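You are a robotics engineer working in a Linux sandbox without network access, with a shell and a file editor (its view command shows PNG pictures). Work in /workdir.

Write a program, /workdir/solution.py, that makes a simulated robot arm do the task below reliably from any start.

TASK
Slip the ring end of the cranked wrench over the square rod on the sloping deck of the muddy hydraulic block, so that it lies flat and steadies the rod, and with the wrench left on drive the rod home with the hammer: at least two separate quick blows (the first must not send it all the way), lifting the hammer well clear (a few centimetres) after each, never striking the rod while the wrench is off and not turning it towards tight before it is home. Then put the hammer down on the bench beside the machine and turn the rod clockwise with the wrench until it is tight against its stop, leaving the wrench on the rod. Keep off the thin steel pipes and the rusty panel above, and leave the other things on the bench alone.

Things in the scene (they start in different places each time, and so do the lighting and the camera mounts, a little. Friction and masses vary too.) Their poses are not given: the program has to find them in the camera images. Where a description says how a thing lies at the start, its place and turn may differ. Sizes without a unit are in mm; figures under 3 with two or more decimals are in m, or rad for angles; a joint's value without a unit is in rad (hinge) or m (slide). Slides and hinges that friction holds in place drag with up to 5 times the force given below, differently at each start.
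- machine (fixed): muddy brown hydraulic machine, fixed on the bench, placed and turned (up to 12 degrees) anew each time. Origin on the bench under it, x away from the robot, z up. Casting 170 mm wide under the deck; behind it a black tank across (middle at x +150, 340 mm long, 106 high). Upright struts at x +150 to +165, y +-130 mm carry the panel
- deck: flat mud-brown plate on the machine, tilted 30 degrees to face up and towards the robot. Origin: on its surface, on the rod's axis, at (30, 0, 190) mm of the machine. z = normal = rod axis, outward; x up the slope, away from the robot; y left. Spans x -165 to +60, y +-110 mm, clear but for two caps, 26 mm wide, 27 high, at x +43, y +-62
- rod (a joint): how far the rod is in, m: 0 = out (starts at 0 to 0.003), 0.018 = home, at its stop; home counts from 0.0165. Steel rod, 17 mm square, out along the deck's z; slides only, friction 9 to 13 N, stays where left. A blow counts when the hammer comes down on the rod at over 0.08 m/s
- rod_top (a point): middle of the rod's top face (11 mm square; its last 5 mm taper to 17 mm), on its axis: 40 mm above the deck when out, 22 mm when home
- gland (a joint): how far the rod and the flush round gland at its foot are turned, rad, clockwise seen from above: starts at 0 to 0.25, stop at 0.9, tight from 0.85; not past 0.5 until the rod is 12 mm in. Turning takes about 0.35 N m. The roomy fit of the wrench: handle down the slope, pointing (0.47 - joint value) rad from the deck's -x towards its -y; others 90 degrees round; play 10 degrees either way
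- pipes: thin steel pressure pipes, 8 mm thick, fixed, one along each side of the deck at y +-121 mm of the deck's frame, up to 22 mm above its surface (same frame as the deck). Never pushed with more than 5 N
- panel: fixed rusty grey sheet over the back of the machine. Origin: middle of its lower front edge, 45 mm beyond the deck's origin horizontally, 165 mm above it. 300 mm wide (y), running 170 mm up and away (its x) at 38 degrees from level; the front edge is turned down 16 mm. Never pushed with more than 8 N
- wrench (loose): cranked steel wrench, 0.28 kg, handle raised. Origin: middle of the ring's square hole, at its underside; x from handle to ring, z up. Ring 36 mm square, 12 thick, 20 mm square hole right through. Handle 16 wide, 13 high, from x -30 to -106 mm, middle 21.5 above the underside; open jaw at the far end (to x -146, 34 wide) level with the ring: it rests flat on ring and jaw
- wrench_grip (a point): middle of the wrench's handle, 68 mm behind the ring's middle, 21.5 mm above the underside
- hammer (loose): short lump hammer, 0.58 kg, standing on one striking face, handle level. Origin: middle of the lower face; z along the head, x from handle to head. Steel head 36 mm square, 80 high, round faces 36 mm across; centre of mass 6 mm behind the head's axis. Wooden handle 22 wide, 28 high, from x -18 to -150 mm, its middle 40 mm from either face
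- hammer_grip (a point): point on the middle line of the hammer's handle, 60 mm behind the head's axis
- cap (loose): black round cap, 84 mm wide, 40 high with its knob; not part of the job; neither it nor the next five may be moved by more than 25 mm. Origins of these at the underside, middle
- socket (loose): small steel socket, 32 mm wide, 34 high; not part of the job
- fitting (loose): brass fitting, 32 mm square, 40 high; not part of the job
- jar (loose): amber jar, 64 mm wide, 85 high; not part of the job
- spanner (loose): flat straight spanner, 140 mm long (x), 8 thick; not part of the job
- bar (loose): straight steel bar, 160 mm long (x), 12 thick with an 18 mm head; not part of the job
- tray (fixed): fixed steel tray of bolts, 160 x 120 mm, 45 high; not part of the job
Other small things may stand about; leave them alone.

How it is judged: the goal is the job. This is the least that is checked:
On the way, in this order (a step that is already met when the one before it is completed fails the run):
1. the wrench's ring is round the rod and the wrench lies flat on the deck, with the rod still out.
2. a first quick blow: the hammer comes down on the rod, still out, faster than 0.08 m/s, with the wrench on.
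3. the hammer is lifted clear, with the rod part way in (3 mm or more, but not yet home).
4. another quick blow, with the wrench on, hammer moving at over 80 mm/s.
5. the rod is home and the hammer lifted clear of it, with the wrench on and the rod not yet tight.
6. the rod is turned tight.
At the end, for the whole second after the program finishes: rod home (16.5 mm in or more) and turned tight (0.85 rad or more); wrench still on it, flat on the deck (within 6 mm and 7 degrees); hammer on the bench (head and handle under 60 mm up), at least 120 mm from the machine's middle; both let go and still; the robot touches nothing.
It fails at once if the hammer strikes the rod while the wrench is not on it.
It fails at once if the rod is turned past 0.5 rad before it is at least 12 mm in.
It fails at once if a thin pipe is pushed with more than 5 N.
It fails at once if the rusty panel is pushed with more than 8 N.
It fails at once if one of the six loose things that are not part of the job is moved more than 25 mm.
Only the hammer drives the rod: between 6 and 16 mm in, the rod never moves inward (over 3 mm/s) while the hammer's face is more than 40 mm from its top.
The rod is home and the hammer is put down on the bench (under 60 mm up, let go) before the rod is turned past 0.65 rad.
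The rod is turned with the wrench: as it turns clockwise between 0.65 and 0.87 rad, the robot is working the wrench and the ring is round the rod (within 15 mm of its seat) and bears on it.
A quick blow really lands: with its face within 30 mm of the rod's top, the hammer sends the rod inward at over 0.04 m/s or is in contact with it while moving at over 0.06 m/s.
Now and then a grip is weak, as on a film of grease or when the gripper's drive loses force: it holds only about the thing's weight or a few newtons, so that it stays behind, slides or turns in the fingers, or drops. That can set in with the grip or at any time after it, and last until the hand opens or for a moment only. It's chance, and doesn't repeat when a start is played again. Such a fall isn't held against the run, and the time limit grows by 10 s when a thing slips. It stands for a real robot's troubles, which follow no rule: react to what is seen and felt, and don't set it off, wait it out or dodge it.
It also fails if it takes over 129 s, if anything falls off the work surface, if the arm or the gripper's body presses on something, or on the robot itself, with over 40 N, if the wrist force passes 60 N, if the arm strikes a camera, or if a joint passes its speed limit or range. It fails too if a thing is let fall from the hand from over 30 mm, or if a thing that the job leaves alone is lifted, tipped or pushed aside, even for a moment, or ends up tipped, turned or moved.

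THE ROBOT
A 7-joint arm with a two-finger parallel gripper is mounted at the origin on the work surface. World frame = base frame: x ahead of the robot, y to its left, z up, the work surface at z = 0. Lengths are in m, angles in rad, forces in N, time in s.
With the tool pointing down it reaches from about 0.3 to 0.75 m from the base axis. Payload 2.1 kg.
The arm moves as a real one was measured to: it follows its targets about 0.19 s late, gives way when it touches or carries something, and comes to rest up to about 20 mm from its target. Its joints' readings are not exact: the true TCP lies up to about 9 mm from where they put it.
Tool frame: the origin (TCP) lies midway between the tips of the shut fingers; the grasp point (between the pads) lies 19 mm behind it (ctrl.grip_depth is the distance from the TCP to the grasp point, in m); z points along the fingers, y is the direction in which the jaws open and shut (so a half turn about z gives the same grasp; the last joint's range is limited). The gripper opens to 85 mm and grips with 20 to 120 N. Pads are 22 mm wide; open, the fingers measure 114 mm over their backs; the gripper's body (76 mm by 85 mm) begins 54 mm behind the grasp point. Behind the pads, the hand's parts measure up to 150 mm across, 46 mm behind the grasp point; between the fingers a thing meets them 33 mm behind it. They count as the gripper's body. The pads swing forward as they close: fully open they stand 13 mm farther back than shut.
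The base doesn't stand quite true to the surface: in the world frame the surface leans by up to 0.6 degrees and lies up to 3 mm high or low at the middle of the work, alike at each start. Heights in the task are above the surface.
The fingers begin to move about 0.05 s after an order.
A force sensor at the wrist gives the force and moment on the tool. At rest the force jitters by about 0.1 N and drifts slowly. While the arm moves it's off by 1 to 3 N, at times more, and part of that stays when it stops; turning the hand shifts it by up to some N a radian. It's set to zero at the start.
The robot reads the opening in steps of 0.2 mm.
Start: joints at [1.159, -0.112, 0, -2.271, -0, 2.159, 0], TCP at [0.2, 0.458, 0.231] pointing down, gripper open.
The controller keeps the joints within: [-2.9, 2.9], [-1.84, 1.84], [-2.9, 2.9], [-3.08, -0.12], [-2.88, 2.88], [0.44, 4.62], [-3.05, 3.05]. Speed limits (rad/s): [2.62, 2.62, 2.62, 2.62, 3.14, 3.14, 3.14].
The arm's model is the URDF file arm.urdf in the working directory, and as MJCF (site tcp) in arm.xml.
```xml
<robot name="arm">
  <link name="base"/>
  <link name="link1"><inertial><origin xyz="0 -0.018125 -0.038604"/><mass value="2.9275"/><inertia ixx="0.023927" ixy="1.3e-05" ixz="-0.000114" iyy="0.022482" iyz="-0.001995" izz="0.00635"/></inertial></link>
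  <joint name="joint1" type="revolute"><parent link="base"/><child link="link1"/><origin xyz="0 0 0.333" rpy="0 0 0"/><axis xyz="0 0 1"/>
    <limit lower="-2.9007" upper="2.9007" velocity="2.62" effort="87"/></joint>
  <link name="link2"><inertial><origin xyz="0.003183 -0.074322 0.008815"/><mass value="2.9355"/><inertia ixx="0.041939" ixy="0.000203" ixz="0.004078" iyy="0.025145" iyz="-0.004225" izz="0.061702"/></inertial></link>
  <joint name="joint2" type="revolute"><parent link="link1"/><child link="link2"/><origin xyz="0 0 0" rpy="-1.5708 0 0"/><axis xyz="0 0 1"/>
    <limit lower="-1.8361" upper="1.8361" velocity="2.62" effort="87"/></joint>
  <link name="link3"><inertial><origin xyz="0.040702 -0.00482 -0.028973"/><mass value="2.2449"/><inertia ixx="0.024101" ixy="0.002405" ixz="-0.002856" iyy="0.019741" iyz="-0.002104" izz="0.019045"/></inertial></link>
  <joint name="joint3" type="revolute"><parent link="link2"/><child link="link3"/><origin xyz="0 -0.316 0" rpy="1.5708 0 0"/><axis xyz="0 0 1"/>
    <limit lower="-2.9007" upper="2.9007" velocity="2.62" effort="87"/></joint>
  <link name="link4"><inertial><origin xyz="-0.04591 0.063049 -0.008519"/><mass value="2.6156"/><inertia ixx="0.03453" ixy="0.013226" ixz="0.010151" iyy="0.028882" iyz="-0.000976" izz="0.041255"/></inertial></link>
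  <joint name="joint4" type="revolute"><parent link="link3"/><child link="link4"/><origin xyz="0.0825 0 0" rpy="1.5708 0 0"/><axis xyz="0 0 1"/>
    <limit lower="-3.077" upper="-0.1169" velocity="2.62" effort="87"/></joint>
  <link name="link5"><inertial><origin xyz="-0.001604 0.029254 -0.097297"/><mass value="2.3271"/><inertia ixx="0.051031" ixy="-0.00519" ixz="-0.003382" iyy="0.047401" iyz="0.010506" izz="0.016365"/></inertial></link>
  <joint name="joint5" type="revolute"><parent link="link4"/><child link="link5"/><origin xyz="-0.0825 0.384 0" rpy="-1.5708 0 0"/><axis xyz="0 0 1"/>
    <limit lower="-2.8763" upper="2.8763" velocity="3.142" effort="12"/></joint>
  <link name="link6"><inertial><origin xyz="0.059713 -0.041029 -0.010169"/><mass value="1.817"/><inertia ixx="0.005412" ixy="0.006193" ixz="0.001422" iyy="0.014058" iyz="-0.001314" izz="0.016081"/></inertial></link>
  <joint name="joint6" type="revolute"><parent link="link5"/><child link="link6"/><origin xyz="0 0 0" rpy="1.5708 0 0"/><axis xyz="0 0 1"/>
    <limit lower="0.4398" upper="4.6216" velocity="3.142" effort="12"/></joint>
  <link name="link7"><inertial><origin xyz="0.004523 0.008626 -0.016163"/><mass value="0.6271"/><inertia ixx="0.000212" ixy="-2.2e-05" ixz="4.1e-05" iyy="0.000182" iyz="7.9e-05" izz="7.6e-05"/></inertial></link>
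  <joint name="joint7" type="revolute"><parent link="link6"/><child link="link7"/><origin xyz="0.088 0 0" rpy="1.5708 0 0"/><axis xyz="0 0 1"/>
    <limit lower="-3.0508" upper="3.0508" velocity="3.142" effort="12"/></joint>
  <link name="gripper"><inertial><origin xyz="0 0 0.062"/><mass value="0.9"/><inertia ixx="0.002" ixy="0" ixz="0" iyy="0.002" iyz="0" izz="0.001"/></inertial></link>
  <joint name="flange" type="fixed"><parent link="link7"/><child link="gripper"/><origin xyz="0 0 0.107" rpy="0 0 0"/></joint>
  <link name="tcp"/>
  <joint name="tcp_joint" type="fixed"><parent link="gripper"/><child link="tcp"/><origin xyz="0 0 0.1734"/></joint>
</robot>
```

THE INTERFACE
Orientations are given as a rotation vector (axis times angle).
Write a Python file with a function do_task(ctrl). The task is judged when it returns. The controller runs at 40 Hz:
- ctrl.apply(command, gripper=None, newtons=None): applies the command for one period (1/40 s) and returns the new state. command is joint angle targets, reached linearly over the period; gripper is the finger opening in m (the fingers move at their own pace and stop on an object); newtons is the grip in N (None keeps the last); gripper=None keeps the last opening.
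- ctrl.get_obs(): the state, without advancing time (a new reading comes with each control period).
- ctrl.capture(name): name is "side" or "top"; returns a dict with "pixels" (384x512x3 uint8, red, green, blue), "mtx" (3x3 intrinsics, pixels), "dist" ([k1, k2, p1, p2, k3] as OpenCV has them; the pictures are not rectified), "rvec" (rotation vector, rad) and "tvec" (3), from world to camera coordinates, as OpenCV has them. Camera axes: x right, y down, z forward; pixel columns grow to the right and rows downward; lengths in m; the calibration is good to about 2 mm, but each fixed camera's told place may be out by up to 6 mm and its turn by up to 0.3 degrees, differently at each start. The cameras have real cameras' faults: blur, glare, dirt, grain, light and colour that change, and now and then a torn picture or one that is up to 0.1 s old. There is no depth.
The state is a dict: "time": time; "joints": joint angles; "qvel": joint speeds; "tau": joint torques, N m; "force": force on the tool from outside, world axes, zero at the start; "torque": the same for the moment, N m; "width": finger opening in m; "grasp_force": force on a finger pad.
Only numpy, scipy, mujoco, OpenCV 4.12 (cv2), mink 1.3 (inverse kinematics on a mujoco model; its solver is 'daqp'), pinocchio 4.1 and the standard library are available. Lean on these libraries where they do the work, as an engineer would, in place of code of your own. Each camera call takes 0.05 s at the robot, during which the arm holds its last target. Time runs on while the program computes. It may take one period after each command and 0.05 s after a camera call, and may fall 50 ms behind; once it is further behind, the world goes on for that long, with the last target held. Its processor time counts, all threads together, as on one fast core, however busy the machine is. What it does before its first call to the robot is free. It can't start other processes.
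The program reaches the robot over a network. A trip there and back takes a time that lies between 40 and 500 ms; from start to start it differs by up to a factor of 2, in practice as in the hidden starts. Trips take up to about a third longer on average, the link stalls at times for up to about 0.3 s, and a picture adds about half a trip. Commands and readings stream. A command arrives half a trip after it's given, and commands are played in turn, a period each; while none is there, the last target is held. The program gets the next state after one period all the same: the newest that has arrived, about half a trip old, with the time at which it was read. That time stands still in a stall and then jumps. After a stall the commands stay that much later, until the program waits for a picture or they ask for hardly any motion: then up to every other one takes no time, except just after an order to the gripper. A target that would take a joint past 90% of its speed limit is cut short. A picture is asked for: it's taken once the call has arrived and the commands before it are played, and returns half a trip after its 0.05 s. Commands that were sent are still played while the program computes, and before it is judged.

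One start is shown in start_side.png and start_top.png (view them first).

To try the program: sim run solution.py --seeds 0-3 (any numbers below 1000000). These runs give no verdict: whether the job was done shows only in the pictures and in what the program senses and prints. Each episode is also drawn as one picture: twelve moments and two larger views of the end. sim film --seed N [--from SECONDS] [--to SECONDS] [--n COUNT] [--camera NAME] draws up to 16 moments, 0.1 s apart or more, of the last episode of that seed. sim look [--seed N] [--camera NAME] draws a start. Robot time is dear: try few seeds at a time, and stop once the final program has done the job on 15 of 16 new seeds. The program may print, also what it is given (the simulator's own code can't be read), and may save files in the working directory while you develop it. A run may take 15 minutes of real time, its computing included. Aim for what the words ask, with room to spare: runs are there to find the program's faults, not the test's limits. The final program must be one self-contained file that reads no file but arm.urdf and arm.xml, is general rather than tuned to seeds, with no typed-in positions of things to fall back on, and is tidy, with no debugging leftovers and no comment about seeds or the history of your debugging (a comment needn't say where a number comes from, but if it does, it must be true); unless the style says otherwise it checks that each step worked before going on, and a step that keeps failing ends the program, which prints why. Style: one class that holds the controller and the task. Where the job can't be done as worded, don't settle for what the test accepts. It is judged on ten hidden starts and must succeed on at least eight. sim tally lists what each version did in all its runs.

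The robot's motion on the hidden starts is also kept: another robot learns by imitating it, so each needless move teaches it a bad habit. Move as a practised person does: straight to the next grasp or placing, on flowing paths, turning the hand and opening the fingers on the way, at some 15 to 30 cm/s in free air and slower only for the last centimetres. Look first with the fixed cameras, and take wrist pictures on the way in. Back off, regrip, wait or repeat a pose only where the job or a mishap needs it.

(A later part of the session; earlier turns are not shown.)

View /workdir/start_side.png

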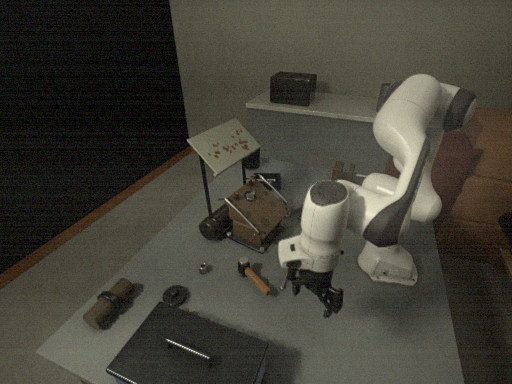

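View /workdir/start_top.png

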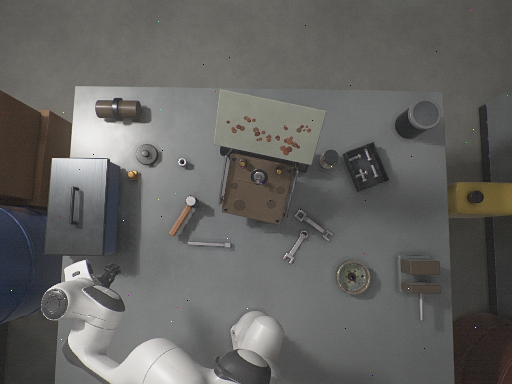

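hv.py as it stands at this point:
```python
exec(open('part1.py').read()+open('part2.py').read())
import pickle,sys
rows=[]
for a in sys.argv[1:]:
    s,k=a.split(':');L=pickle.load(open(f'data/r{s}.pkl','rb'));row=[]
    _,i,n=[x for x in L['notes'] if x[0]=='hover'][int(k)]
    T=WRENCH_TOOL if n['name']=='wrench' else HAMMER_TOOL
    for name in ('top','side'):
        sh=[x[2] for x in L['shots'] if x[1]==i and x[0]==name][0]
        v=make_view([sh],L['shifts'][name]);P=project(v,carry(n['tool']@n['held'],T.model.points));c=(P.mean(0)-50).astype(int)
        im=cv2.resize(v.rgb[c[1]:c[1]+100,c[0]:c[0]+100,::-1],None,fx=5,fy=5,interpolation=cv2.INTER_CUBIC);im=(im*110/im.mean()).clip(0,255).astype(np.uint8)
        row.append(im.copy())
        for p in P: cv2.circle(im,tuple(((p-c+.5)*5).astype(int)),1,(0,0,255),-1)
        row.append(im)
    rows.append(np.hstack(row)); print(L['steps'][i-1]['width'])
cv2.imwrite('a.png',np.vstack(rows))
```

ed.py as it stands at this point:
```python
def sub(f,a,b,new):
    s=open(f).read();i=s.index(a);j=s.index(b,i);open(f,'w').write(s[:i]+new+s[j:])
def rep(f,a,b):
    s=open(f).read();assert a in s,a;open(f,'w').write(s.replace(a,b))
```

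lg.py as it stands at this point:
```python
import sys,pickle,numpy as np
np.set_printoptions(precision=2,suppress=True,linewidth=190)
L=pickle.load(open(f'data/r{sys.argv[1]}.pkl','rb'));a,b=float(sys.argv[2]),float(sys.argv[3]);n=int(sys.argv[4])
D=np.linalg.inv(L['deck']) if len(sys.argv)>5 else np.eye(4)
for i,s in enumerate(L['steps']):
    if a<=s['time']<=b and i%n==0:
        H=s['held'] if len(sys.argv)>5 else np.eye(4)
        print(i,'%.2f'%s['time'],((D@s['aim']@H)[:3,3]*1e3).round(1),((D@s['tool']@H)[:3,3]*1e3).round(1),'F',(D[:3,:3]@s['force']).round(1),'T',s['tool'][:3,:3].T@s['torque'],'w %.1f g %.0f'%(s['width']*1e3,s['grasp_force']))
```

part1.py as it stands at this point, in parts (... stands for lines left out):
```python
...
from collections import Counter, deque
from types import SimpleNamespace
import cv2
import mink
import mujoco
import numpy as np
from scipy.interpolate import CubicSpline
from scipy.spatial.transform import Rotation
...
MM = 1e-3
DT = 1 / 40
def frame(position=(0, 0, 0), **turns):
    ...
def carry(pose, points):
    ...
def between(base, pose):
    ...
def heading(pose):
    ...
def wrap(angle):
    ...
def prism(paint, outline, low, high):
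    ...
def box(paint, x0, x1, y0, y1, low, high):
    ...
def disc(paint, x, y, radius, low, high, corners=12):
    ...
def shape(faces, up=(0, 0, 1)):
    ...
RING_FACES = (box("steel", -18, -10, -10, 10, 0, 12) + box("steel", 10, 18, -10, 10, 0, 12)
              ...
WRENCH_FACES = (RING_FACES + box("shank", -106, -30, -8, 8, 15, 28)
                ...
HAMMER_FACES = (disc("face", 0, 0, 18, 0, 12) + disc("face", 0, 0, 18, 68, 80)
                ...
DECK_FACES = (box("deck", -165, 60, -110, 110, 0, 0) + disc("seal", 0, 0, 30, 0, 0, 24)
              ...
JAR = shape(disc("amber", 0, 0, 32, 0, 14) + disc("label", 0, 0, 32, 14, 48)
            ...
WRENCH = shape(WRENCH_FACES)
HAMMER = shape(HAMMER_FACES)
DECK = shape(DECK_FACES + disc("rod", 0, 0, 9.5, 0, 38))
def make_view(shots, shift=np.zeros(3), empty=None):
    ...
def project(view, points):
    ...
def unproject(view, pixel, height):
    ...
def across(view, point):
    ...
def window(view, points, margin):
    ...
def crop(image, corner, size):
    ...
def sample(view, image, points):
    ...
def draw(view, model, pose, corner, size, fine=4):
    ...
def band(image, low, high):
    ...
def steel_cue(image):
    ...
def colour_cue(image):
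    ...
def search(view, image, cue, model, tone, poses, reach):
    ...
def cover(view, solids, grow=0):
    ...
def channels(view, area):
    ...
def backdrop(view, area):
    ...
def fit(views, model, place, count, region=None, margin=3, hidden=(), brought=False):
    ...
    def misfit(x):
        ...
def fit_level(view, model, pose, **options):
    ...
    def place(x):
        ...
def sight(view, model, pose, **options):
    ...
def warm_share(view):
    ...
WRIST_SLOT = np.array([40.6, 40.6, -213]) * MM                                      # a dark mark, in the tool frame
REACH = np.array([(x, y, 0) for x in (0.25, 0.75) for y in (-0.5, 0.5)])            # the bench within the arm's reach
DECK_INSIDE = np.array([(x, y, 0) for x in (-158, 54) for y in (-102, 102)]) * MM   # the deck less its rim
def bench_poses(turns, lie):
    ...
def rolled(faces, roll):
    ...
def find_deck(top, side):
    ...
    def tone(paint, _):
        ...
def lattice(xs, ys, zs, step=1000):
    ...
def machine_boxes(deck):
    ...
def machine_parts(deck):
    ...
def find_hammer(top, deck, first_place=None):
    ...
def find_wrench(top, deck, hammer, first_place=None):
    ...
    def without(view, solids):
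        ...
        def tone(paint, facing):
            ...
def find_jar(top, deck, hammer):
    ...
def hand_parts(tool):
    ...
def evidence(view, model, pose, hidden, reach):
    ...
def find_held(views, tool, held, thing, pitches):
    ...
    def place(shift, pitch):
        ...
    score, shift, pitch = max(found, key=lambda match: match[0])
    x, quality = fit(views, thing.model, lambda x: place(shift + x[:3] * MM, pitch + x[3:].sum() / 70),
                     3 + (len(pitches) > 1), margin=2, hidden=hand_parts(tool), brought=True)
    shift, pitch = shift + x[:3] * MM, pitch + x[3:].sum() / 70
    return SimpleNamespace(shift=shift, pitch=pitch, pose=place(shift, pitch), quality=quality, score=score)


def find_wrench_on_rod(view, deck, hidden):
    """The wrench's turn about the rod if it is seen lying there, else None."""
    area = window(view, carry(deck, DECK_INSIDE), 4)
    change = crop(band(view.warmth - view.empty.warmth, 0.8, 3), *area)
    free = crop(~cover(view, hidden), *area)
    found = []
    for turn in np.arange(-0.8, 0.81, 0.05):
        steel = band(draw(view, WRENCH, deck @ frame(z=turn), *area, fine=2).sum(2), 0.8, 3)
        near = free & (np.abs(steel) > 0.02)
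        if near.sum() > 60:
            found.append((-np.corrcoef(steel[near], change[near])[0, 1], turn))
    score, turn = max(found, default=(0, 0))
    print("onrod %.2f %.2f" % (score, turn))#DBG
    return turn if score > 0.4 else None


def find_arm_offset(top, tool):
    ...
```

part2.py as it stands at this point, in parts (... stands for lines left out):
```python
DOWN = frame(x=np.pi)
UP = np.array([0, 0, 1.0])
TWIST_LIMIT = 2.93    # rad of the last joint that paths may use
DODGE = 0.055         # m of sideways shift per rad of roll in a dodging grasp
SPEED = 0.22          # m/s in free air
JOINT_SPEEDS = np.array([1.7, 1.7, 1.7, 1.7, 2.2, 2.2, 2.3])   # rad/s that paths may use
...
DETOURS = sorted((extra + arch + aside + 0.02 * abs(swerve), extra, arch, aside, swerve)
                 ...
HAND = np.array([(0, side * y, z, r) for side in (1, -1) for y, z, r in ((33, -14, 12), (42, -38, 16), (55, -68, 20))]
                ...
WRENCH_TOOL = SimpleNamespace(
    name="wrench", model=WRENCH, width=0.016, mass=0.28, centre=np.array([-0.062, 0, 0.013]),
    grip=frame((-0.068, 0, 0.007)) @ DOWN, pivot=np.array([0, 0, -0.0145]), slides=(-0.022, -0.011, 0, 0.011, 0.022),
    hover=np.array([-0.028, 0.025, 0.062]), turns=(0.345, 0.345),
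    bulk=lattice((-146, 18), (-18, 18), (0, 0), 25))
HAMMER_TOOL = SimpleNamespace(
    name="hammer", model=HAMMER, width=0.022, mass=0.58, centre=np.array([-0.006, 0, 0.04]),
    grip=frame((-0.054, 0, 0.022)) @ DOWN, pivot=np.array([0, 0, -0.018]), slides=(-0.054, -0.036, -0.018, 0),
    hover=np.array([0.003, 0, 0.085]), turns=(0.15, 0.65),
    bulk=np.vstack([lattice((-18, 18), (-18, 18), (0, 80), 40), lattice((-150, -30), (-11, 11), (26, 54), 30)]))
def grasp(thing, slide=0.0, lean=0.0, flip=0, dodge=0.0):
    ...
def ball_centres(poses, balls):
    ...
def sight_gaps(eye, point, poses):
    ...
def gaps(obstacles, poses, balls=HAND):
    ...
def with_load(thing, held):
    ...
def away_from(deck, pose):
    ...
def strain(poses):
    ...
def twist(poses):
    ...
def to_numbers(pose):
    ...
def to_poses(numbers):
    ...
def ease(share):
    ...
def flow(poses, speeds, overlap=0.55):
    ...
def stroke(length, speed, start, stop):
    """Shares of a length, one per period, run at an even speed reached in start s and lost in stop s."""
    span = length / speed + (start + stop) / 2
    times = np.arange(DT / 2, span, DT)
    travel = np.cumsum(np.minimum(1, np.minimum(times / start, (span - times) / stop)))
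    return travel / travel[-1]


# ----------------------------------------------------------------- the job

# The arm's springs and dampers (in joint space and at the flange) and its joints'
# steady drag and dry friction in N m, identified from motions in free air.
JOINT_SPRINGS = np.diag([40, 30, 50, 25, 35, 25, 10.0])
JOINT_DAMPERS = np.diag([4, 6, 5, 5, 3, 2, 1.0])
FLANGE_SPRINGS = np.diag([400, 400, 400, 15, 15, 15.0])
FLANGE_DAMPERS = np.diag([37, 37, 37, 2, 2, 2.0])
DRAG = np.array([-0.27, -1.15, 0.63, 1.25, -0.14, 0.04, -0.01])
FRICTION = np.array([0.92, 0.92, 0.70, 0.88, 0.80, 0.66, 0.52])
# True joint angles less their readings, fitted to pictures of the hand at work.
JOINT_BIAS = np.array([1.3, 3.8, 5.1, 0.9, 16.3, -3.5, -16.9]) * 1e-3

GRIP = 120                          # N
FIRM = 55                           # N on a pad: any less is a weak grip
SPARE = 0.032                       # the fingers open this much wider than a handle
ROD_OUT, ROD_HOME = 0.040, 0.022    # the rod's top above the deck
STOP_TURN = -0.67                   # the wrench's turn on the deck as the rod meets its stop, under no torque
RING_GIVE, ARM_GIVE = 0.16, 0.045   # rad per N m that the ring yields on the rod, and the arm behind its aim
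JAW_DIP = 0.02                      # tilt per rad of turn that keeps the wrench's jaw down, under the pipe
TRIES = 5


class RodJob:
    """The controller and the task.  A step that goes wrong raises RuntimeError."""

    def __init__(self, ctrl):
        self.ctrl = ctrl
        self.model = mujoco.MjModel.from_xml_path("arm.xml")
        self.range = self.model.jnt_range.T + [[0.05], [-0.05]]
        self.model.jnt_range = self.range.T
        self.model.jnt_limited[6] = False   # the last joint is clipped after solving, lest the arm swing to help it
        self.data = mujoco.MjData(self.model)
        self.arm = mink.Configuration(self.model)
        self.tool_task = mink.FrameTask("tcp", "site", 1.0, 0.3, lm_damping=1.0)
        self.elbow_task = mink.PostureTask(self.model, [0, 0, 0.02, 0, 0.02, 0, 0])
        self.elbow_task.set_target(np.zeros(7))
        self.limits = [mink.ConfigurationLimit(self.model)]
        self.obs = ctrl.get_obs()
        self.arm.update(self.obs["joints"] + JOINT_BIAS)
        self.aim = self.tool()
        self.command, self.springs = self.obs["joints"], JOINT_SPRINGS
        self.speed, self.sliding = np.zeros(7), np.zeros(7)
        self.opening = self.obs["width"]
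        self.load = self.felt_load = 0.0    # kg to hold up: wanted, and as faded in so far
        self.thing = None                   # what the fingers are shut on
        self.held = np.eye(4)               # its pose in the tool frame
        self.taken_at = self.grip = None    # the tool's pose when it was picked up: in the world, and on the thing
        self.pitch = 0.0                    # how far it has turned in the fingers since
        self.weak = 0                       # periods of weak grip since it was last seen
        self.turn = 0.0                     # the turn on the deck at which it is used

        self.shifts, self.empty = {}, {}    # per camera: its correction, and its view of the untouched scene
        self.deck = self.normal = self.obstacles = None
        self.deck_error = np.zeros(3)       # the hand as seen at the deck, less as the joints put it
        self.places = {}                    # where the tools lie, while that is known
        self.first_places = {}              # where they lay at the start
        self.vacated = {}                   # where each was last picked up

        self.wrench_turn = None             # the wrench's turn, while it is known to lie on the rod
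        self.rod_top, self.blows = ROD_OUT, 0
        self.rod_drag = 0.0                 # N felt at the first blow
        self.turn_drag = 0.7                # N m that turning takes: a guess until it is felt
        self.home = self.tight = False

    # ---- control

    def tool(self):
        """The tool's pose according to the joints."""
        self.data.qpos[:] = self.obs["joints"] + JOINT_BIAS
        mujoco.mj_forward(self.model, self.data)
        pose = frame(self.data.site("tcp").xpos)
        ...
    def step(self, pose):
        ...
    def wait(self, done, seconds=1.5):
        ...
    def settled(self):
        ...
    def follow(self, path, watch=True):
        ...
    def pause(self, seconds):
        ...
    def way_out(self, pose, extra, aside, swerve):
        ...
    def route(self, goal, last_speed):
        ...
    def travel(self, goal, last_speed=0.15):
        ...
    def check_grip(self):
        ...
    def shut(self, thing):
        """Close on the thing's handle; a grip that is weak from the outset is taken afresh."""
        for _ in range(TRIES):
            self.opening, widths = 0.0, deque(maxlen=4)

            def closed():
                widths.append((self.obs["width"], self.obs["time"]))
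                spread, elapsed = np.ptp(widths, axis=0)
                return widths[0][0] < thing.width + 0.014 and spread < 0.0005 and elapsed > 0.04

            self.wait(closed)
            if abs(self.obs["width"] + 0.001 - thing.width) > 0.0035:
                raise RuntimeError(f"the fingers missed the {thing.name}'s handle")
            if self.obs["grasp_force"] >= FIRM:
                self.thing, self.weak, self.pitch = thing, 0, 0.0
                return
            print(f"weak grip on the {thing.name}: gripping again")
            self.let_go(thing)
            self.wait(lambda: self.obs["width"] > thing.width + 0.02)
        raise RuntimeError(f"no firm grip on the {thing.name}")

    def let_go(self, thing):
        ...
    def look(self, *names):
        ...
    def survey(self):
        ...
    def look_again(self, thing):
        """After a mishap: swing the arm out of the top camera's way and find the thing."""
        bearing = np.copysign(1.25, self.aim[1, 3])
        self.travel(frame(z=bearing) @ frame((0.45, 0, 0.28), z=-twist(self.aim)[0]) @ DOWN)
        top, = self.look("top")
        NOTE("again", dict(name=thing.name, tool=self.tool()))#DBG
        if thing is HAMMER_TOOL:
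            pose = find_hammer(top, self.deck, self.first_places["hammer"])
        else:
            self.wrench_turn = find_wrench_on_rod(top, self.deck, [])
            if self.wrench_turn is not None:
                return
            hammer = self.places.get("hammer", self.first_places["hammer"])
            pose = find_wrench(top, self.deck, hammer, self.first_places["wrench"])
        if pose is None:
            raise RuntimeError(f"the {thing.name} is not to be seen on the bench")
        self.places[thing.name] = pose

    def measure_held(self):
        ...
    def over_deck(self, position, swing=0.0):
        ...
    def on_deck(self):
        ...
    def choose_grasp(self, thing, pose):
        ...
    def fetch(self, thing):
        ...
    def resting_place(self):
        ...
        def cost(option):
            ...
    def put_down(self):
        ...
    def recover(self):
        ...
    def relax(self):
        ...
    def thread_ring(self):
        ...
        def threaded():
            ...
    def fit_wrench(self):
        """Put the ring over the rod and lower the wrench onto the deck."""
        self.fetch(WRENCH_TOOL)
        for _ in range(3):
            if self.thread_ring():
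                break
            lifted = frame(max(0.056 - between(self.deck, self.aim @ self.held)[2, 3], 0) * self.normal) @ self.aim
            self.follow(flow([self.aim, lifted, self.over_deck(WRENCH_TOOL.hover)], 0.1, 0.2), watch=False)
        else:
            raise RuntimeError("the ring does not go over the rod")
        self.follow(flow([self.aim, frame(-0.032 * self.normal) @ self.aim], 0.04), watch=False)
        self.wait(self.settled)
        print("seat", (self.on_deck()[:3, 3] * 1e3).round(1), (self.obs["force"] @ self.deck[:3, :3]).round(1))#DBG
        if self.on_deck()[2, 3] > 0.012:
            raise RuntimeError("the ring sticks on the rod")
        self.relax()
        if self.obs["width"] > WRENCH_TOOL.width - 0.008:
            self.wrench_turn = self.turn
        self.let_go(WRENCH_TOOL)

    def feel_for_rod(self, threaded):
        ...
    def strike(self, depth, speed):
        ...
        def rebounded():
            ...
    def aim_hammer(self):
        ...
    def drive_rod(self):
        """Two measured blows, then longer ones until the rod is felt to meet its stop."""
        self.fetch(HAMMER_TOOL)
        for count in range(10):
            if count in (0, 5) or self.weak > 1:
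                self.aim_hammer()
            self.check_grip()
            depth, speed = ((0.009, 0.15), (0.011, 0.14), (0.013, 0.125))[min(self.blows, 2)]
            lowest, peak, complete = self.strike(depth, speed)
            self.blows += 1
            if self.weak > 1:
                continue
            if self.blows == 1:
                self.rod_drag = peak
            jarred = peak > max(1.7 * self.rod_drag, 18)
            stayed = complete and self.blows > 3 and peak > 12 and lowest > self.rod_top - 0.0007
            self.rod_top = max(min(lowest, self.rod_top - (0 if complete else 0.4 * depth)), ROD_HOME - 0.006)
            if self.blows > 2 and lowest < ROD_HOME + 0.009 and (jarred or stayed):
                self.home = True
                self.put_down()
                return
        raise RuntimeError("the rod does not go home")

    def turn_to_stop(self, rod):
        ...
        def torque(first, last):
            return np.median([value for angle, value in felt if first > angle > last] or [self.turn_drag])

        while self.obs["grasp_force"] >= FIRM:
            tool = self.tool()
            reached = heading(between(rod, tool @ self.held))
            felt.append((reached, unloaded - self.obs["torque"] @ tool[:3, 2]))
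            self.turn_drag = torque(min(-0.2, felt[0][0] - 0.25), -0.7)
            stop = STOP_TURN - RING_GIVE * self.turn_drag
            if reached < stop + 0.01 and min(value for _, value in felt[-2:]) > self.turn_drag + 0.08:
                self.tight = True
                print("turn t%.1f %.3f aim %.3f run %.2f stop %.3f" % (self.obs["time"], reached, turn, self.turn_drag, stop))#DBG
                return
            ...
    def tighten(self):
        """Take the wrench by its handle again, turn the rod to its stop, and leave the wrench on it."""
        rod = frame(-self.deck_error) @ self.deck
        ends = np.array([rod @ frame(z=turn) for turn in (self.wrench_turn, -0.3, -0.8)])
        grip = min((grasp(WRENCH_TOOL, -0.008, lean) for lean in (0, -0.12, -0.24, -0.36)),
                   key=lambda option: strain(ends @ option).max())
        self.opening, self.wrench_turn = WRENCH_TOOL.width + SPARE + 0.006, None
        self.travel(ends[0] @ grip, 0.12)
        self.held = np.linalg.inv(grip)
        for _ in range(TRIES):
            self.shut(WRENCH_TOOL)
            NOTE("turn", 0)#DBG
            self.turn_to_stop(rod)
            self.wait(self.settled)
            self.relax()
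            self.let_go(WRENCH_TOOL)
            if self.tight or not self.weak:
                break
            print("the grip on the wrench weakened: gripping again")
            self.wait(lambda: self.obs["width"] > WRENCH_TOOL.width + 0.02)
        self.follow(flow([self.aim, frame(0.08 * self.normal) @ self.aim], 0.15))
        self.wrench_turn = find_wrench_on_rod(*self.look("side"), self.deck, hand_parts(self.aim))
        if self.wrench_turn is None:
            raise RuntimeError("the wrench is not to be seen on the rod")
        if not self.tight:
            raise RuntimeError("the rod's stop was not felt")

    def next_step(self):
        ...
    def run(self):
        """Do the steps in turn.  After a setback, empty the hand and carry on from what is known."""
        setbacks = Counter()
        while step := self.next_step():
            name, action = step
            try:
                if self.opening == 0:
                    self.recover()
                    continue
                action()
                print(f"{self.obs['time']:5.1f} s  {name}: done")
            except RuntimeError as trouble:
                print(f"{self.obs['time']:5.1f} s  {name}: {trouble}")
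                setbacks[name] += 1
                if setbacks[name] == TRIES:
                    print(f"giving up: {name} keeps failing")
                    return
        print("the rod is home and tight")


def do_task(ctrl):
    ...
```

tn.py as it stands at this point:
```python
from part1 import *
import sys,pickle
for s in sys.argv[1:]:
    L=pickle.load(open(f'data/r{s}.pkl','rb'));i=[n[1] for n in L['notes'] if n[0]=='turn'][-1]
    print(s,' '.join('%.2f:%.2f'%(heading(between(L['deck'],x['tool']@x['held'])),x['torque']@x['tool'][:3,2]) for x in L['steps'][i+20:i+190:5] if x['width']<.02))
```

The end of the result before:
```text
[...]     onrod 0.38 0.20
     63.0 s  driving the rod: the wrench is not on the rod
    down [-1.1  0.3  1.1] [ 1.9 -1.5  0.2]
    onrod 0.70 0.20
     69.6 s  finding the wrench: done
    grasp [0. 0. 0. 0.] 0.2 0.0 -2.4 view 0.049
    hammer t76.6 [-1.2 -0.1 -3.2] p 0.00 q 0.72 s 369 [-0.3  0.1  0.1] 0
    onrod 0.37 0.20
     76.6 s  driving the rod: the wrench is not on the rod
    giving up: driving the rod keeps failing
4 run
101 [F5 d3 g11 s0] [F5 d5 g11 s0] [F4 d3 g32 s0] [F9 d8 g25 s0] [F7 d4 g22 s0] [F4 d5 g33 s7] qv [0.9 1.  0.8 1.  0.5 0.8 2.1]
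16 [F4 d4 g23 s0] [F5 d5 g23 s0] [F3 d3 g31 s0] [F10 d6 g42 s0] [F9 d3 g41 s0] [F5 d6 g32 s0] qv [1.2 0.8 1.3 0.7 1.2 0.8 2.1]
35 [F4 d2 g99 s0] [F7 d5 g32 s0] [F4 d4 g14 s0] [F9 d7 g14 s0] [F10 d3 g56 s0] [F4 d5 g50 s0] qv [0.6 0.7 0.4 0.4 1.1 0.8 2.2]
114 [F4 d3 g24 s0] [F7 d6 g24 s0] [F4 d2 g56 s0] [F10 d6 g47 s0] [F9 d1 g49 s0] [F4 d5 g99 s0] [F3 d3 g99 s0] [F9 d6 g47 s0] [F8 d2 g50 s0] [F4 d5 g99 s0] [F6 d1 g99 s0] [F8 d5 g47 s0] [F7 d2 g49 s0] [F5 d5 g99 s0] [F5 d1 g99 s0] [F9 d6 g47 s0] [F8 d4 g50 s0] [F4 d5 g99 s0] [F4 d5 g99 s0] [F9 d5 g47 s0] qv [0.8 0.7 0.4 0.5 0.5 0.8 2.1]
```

```bash
cd /workdir && python hv.py 114:1 101:1
```

View /workdir/a.png

```text
0.020424
0.020424
```

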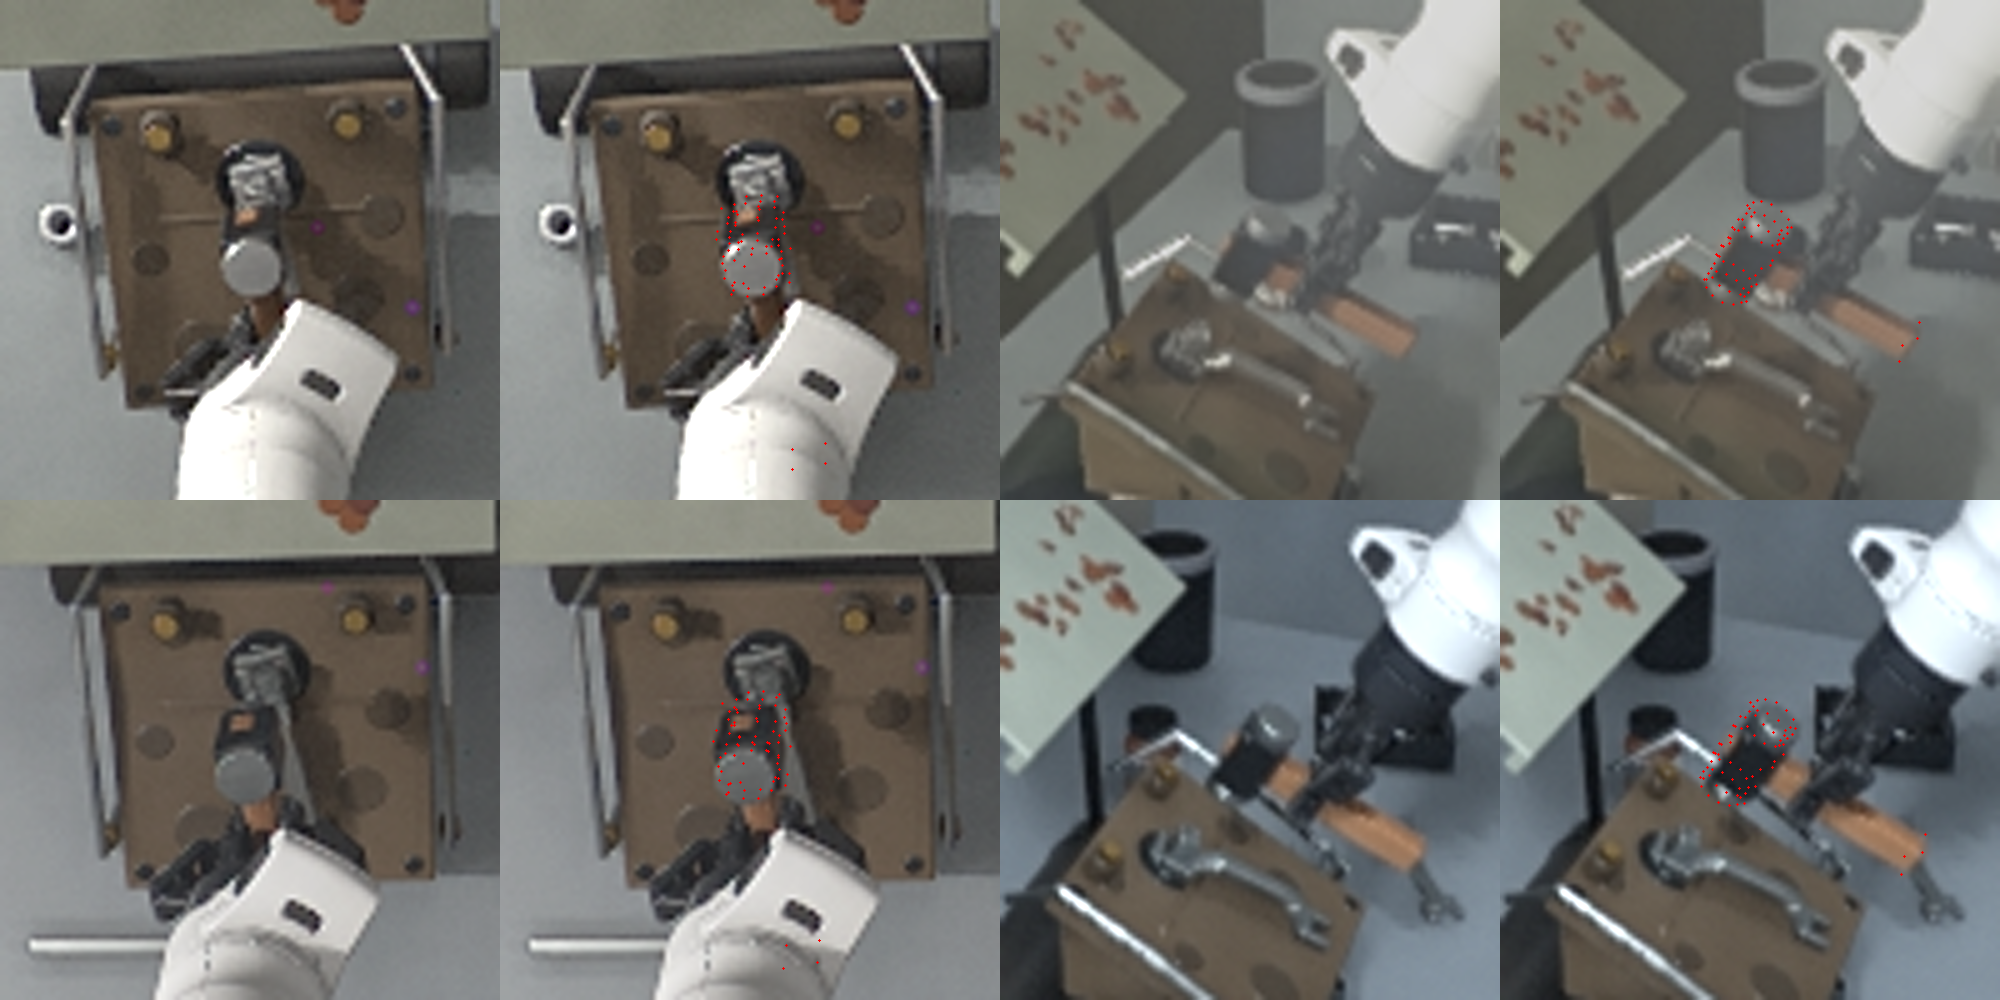

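```bash
cd /workdir && cat > or.py <<'P'
exec(open('part1.py').read()+open('part2.py').read())
import pickle,sys,glob
def sc(view,deck,hidden,w):
    area = window(view, carry(deck, DECK_INSIDE), 4)
    change = band(channels(view,area)-channels(view.empty,area),.8,3)@np.float32([w,-1])
    free = crop(~cover(view, hidden), *area);found=[]
    for turn in np.arange(-0.8, 0.81, 0.05):
        steel = band(draw(view, WRENCH, deck @ frame(z=turn), *area, fine=2).sum(2), 0.8, 3)
        near = free & (np.abs(steel) > 0.02)
        if near.sum() > 60: found.append((np.corrcoef(steel[near], change[near])[0, 1], turn))
    return max(found,default=(0,0))[0]
W=(0,.25,.5,1);P=[];N=[];N2=[];S=[]
for f in sorted(glob.glob('data/r*.pkl')):
    L=pickle.load(open(f,'rb'))
    if not isinstance(L,dict) or not L.get('shifts'): continue
    E=make_view([x[2] for x in L['shots'] if x[1]==0 and x[0]=='side'],L['shifts']['side']);done=set()
    for k,i,n in L['notes']:
        if k!='hover' or n['name'] in done: continue
        done.add(n['name'])
        v=make_view([[x[2] for x in L['shots'] if x[1]==i and x[0]=='side'][0]],L['shifts']['side'],E)
        if n['name']=='hammer':
            h=hand_parts(n['tool'])+[carry(n['tool']@n['held'],HAMMER.points)]
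            P.append([sc(v,L['deck'],h,w) for w in W]);S.append(f);N2.append([max(sc(v,L['deck']@frame(d),h,w) for d in((0,.03,0),(.03,0,0),(0,0,-.025))) for w in W])
        else: N.append([sc(v,L['deck'],hand_parts(n['tool']),w) for w in W])
for A in(P,N,N2): print(len(A));print(np.percentile(A,[0,5,50,95,100],axis=0).round(2))
for i in np.argsort(np.array(P)[:,0])[:5]: print(S[i],np.round(P[i],2))
P
python or.py
```

```text
41
[[0.37 0.46 0.49 0.42]
 [0.63 0.58 0.57 0.52]
 [0.75 0.73 0.69 0.63]
 [0.79 0.79 0.77 0.73]
 [0.81 0.81 0.8  0.77]]
43
[[0.09 0.1  0.1  0.09]
 [0.11 0.12 0.12 0.16]
 [0.42 0.41 0.41 0.41]
 [0.52 0.54 0.53 0.52]
 [0.57 0.59 0.59 0.59]]
41
[[0.25 0.32 0.34 0.31]
 [0.38 0.38 0.36 0.34]
 [0.46 0.44 0.42 0.39]
 [0.51 0.48 0.47 0.45]
 [0.52 0.49 0.49 0.47]]
data/r114.pkl [0.37 0.46 0.49 0.5 ]
data/r100.pkl [0.57 0.58 0.57 0.54]
data/r4.pkl [0.63 0.66 0.67 0.65]
data/r103.pkl [0.65 0.58 0.51 0.42]
data/r18.pkl [0.65 0.66 0.63 0.57]
```

```bash
cd /workdir && python - <<'P'
from ed import *
rep('part1.py','''def find_wrench_on_rod(view, deck, hidden):
    """The wrench's turn about the rod if it is seen lying there, else None."""''','''def find_wrench_on_rod(view, deck, hidden, least=0.3):
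    """The wrench's turn about the rod if the picture matches it lying there at least this well, else None."""''')
rep('part1.py',"change = crop(band(view.warmth - view.empty.warmth, 0.8, 3), *area)","change = band(channels(view, area) - channels(view.empty, area), 0.8, 3) @ (0.3, -1)   # lighter and greyer")
rep('part1.py',"(-np.corrcoef(","(np.corrcoef(")
rep('part1.py',"return turn if score > 0.4 else None","return turn if score > least else None")
rep('part2.py',"find_wrench_on_rod(top, self.deck, [])","find_wrench_on_rod(top, self.deck, [], least=0.5)")
P
cat > seat.py <<'P'
exec(open('part1.py').read()+open('part2.py').read())
import pickle,sys
for s in sys.argv[1:]:
    L=pickle.load(open(f'data/r{s}.pkl','rb'))
    E={k:make_view([x[2] for x in L['shots'] if x[1]==0 and x[0]==k],L['shifts'][k]) for k in('top','side')}
    k,i,n=[x for x in L['notes'] if x[0]=='hover' and x[2]['name']=='hammer'][0]
    v=make_view([[x[2] for x in L['shots'] if x[1]==i and x[0]=='side'][0]],L['shifts']['side'],E['side'])
    h=hand_parts(n['tool'])+[carry(n['tool']@n['held'],HAMMER.points)];t=find_wrench_on_rod(v,L['deck'],h)
    x,q=fit([v],WRENCH,lambda x:L['deck']@frame((0,0,x[0]*MM),z=t+x[1]/100,y=-x[0]/140),2,hidden=h,brought=True);print(s,x.round(1),round(q,2))
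    for k,i,n in L['notes']:
        if k=='again': find_wrench_on_rod(make_view([[x[2] for x in L['shots'] if x[1]==i][0]],L['shifts']['top'],E['top']),L['deck'],[])
P
python seat.py 101 16 114 29 35 19 10 102; python lg.py 16 13.6 15.8 3 d
```

```text
onrod 0.72 0.25
101 [-2.4 -3.4] 0.82
onrod 0.67 0.30
16 [-0.4 -8.1] 0.77
onrod 0.47 0.20
114 [-0.3 -4.9] 0.75
onrod 0.74 0.20
onrod 0.75 0.20
onrod 0.73 0.20
onrod 0.75 0.20
onrod 0.77 0.25
29 [-1.5 -7.9] 0.85
onrod 0.72 0.15
35 [-1.4  0.5] 0.83
onrod 0.77 0.15
19 [-2.8 -3. ] 0.8
onrod 0.75 0.25
10 [-2.3 -6.8] 0.82
onrod 0.77 0.25
102 [-4.8 -5.4] 0.81
408 13.72 [-0. -0. 29.] [-0.3 -0.1 33.2] F [-1.5 -0.8 -1.7] T [ 0.16 -1.03  0.08] w 12.9 g 113
411 13.78 [ 0.  -0.  28.9] [ 0.5 -1.3 31.5] F [-1.  -0.6 -1.9] T [ 0.19 -1.04  0.08] w 12.9 g 113
414 13.85 [-0.  -0.  28.3] [ 0.8 -1.7 30.3] F [-1.3 -0.5 -2.7] T [ 0.26 -1.11  0.07] w 12.9 g 117
417 13.88 [ 0. -0. 27.] [ 0.8 -1.6 29.7] F [-1.5 -0.4 -2.3] T [ 0.2  -1.11  0.1 ] w 12.9 g 117
420 13.93 [-0.  -0.  24.9] [ 0.7 -1.6 29.5] F [-1.6 -0.7 -2.5] T [ 0.16 -1.1   0.1 ] w 12.9 g 117
423 14.01 [-0.  -0.  21.9] [ 0.7 -1.5 29.4] F [-1.6 -0.6 -2.2] T [ 0.15 -1.1   0.1 ] w 12.9 g 117
426 14.14 [-0.  -0.  18.3] [ 0.7 -1.6 29.1] F [-1.6 -0.8 -2.3] T [ 0.2  -1.05  0.08] w 12.9 g 113
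429 14.19 [-0.  -0.  14.4] [ 0.6 -1.6 29. ] F [-1.4 -0.3 -2.2] T [ 0.2  -1.07  0.08] w 12.9 g 113
432 14.32 [-0.  -0.  10.3] [ 0.6 -1.6 28.4] F [-1.8 -0.5 -2.4] T [ 0.21 -1.07  0.08] w 12.9 g 113
435 14.39 [-0.  -0.   6.4] [ 0.5 -1.6 25.9] F [-1.8 -0.2 -2.3] T [ 0.2  -1.07  0.09] w 12.9 g 113
438 14.47 [-0.  0.  3.] [ 0.5 -1.7 23.2] F [-1.6 -0.3 -1.7] T [ 0.21 -1.06  0.06] w 12.9 g 113
441 14.54 [-0.  -0.   0.3] [ 0.6 -1.7 20. ] F [-2.6 -0.5 -0.3] T [ 0.22 -1.23  0.  ] w 12.9 g 113
444 14.62 [ 0.   0.  -1.6] [ 0.6 -2.  16.8] F [-3.7 -1.3  1.8] T [ 0.34 -1.15 -0.08] w 12.9 g 113
447 14.68 [-0.  -0.  -2.6] [ 0.5 -2.3 14.5] F [-3.9 -0.5  3.1] T [ 0.39 -1.26 -0.12] w 12.9 g 113
450 14.75 [-0. -0. -3.] [ 0.5 -2.6 12.2] F [-4.3 -0.3  4.2] T [ 0.38 -1.3  -0.16] w 12.9 g 113
453 14.84 [-0. -0. -3.] [ 0.4 -2.8 10.1] F [-4.9 -0.5  5.7] T [ 0.44 -1.33 -0.21] w 12.9 g 114
456 14.92 [-0. -0. -3.] [ 0.4 -2.8  9.2] F [-5.6 -0.8  6.4] T [ 0.46 -1.35 -0.23] w 12.9 g 114
459 14.99 [-0. -0. -3.] [ 0.4 -2.8  8.6] F [-5.4 -0.6  6.4] T [ 0.45 -1.34 -0.23] w 12.9 g 115
462 15.03 [-0. -0. -3.] [ 0.4 -2.9  8.4] F [-5.7 -0.5  6.4] T [ 0.45 -1.34 -0.23] w 12.9 g 115
465 15.09 [-0. -0. -3.] [ 0.4 -2.8  8.4] F [-5.6 -0.5  6.6] T [ 0.45 -1.38 -0.23] w 12.9 g 115
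468 15.17 [-0. -0. -3.] [ 0.4 -2.8  8.4] F [-5.6 -0.6  6.7] T [ 0.45 -1.36 -0.23] w 12.9 g 115
471 15.24 [ 0.  -0.1 -2.5] [ 0.4 -2.8  8.4] F [-5.6 -0.6  6.8] T [ 0.45 -1.34 -0.23] w 12.9 g 115
474 15.37 [ 0.1 -0.7 -0.1] [ 0.4 -2.8  8.3] F [-5.4 -0.7  6.6] T [ 0.43 -1.33 -0.23] w 12.9 g 115
477 15.44 [ 0.3 -1.6  3.7] [ 0.4 -2.8  8.2] F [-5.5 -0.6  6.7] T [ 0.44 -1.32 -0.22] w 12.9 g 115
480 15.52 [ 0.4 -2.4  6.9] [ 0.4 -2.8  8.1] F [-5.3 -0.6  6.7] T [ 0.46 -1.33 -0.23] w 12.9 g 115
483 15.57 [ 0.4 -2.7  8.3] [ 0.4 -2.8  8.1] F [-5.5 -0.5  6.7] T [ 0.45 -1.33 -0.23] w 12.9 g 115
486 15.65 [ 0.4 -2.8  8.4] [ 0.4 -2.8  8.1] F [-5.4 -0.4  6.8] T [ 0.45 -1.32 -0.23] w 12.9 g 115
489 15.71 [ 0.4 -2.8  8.4] [ 0.4 -2.8  8.1] F [-4.9 -0.4  6.5] T [ 0.52 -1.16 -0.24] w 12.9 g 115
492 15.71 [ 0.4 -2.8  8.4] [ 0.4 -2.8  8.1] F [-4.9 -0.4  6.5] T [ 0.52 -1.16 -0.24] w 12.9 g 115
495 15.71 [ 0.4 -2.8  8.4] [ 0.4 -2.8  8.1] F [-4.9 -0.4  6.5] T [ 0.52 -1.16 -0.24] w 12.9 g 115
```

```bash
cd /workdir && python - <<'P'
from ed import *
f='part2.py'
rep(f,"if self.on_deck()[2, 3] > 0.012:","if self.on_deck()[2, 3] > 0.016:")
rep(f,'''            self.blows += 1
''','''            self.blows += 1
            self.say(f"blow {self.blows} ended {lowest / MM:.0f} mm above the deck, at {peak:.0f} N")
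''')
rep(f,'''                self.tight = True
''','''                self.tight = True
                self.say(f"the stop is felt with the wrench at {reached:.2f} rad")
''')
rep(f,'''    # ---- control
''','''    def say(self, text):
        print(f"{self.obs['time']:5.1f} s  {text}")

    # ---- control
''')
rep(f,'''print(f"{self.obs['time']:5.1f} s  {name}: done")''','''self.say(f"{name}: done")''')
rep(f,'''print(f"{self.obs['time']:5.1f} s  {name}: {trouble}")''','''self.say(f"{name}: {trouble}")''')
for t in ('f"giving up','"the rod is home','"the grip on the wrench weak','f"weak grip on'): rep(f,'print('+t,'self.say('+t)
P
cat part1.py part2.py | grep -v '#DBG' > solution.py; awk 'length>120' solution.py; grep -n -e print -e NOTE -e INJECT -e DBG -e seed solution.py; wc -l solution.py; sim run solution.py --seeds 200-207
```

```text
701:        print(f"{self.obs['time']:5.1f} s  {text}")
1217 solution.py
seed 200: ran (40.58 s, 1.17 s of it while the program computed)
  peaks (forces smoothed over 0.04 s; joint_speed as a share of its limit): {'wrist_N': 19.08, 'joint_speed': 0.43}
  printed:
      0.0 s  surveying the bench: done
     13.3 s  fitting the wrench: done
     21.9 s  blow 1 ended 33 mm above the deck, at 9 N
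     23.3 s  blow 2 ended 28 mm above the deck, at 13 N
     24.7 s  blow 3 ended 22 mm above the deck, at 12 N
     26.2 s  blow 4 ended 19 mm above the deck, at 25 N
     29.7 s  driving the rod: done
     36.3 s  the stop is felt with the wrench at -0.87 rad
     39.1 s  tightening the rod: done
     39.1 s  the rod is home and tight
seed 201: ran (42.65 s, 1.38 s of it while the program computed)
  peaks (forces smoothed over 0.04 s; joint_speed as a share of its limit): {'wrist_N': 18.96, 'joint_speed': 0.67}
  printed:
      0.0 s  surveying the bench: done
     13.7 s  fitting the wrench: done
     25.5 s  blow 1 ended 32 mm above the deck, at 8 N
     26.8 s  blow 2 ended 24 mm above the deck, at 9 N
     28.2 s  blow 3 ended 20 mm above the deck, at 28 N
     32.1 s  driving the rod: done
     38.6 s  the stop is felt with the wrench at -0.84 rad
     41.2 s  tightening the rod: done
     41.2 s  the rod is home and tight
seed 202: ran (40.15 s, 1.21 s of it while the program computed)
  peaks (forces smoothed over 0.04 s; joint_speed as a share of its limit): {'wrist_N': 19.3, 'joint_speed': 0.63}
  printed:
      0.0 s  surveying the bench: done
     14.2 s  fitting the wrench: done
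     23.0 s  blow 1 ended 40 mm above the deck, at 9 N
     24.3 s  blow 2 ended 36 mm above the deck, at 12 N
     25.6 s  blow 3 ended 30 mm above the deck, at 10 N
     27.0 s  blow 4 ended 28 mm above the deck, at 26 N
     30.2 s  driving the rod: done
     36.4 s  the stop is felt with the wrench at -0.86 rad
     38.7 s  tightening the rod: done
     38.7 s  the rod is home and tight
seed 203: ran (38.81 s, 1.07 s of it while the program computed)
  peaks (forces smoothed over 0.04 s; joint_speed as a share of its limit): {'wrist_N': 26.09, 'joint_speed': 0.49}
  printed:
      0.0 s  surveying the bench: done
     13.6 s  fitting the wrench: done
     22.7 s  blow 1 ended 31 mm above the deck, at 10 N
     24.2 s  blow 2 ended 23 mm above the deck, at 7 N
     25.7 s  blow 3 ended 18 mm above the deck, at 37 N
     29.0 s  driving the rod: done
     34.7 s  the stop is felt with the wrench at -0.78 rad
     37.3 s  tightening the rod: done
     37.3 s  the rod is home and tight
seed 204: ran (39.43 s, 1.0 s of it while the program computed)
  peaks (forces smoothed over 0.04 s; joint_speed as a share of its limit): {'wrist_N': 37.44, 'joint_speed': 0.67}
  printed:
      0.0 s  surveying the bench: done
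     14.2 s  fitting the wrench: done
     23.6 s  blow 1 ended 33 mm above the deck, at 7 N
     24.9 s  blow 2 ended 25 mm above the deck, at 8 N
     26.4 s  blow 3 ended 23 mm above the deck, at 50 N
     29.6 s  driving the rod: done
     35.5 s  the stop is felt with the wrench at -0.85 rad
     38.0 s  tightening the rod: done
     38.0 s  the rod is home and tight
seed 205: ran (40.2 s, 0.95 s of it while the program computed)
  peaks (forces smoothed over 0.04 s; joint_speed as a share of its limit): {'wrist_N': 16.75, 'joint_speed': 0.66}
  printed:
      0.0 s  surveying the bench: done
     12.7 s  fitting the wrench: done
     22.9 s  blow 1 ended 36 mm above the deck, at 12 N
     24.4 s  blow 2 ended 30 mm above the deck, at 10 N
     25.9 s  blow 3 ended 24 mm above the deck, at 27 N
     29.2 s  driving the rod: done
     36.1 s  the stop is felt with the wrench at -0.87 rad
     38.7 s  tightening the rod: done
     38.7 s  the rod is home and tight
seed 206: ran (40.38 s, 1.1 s of it while the program computed)
  peaks (forces smoothed over 0.04 s; joint_speed as a share of its limit): {'wrist_N': 33.6, 'joint_speed': 0.65}
  printed:
      0.0 s  surveying the bench: done
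     15.3 s  fitting the wrench: done
     24.8 s  blow 1 ended 32 mm above the deck, at 9 N
     26.1 s  blow 2 ended 24 mm above the deck, at 12 N
     27.6 s  blow 3 ended 22 mm above the deck, at 54 N
     30.9 s  driving the rod: done
     36.7 s  the stop is felt with the wrench at -0.76 rad
     39.0 s  tightening the rod: done
     39.0 s  the rod is home and tight
seed 207: ran (84.24 s, 2.05 s of it while the program computed)
  peaks (forces smoothed over 0.04 s; joint_speed as a share of its limit): {'wrist_N': 19.18, 'joint_speed': 0.66}
  printed:
      0.0 s  surveying the bench: done
     16.0 s  fitting the wrench: done
     24.7 s  driving the rod: the wrench is not on the rod
     32.0 s  finding the wrench: done
     39.2 s  driving the rod: the wrench is not on the rod
     46.5 s  finding the wrench: done
     53.7 s  driving the rod: the wrench is not on the rod
     61.0 s  finding the wrench: done
     68.1 s  driving the rod: the wrench is not on the rod
     75.4 s  finding the wrench: done
     82.6 s  driving the rod: the wrench is not on the rod
     82.6 s  giving up: driving the rod keeps failing
seed 200 drawn, picture: /workdir/pics/film_130_200.png
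seed 201 drawn, picture: /workdir/pics/film_130_201.png
seed 202 drawn, picture: /workdir/pics/film_130_202.png
seed 203 drawn, picture: /workdir/pics/film_130_203.png
seed 204 drawn, picture: /workdir/pics/film_130_204.png
seed 205 drawn, picture: /workdir/pics/film_130_205.png
seed 206 drawn, picture: /workdir/pics/film_130_206.png
seed 207 drawn, picture: /workdir/pics/film_130_207.png
8 run
```

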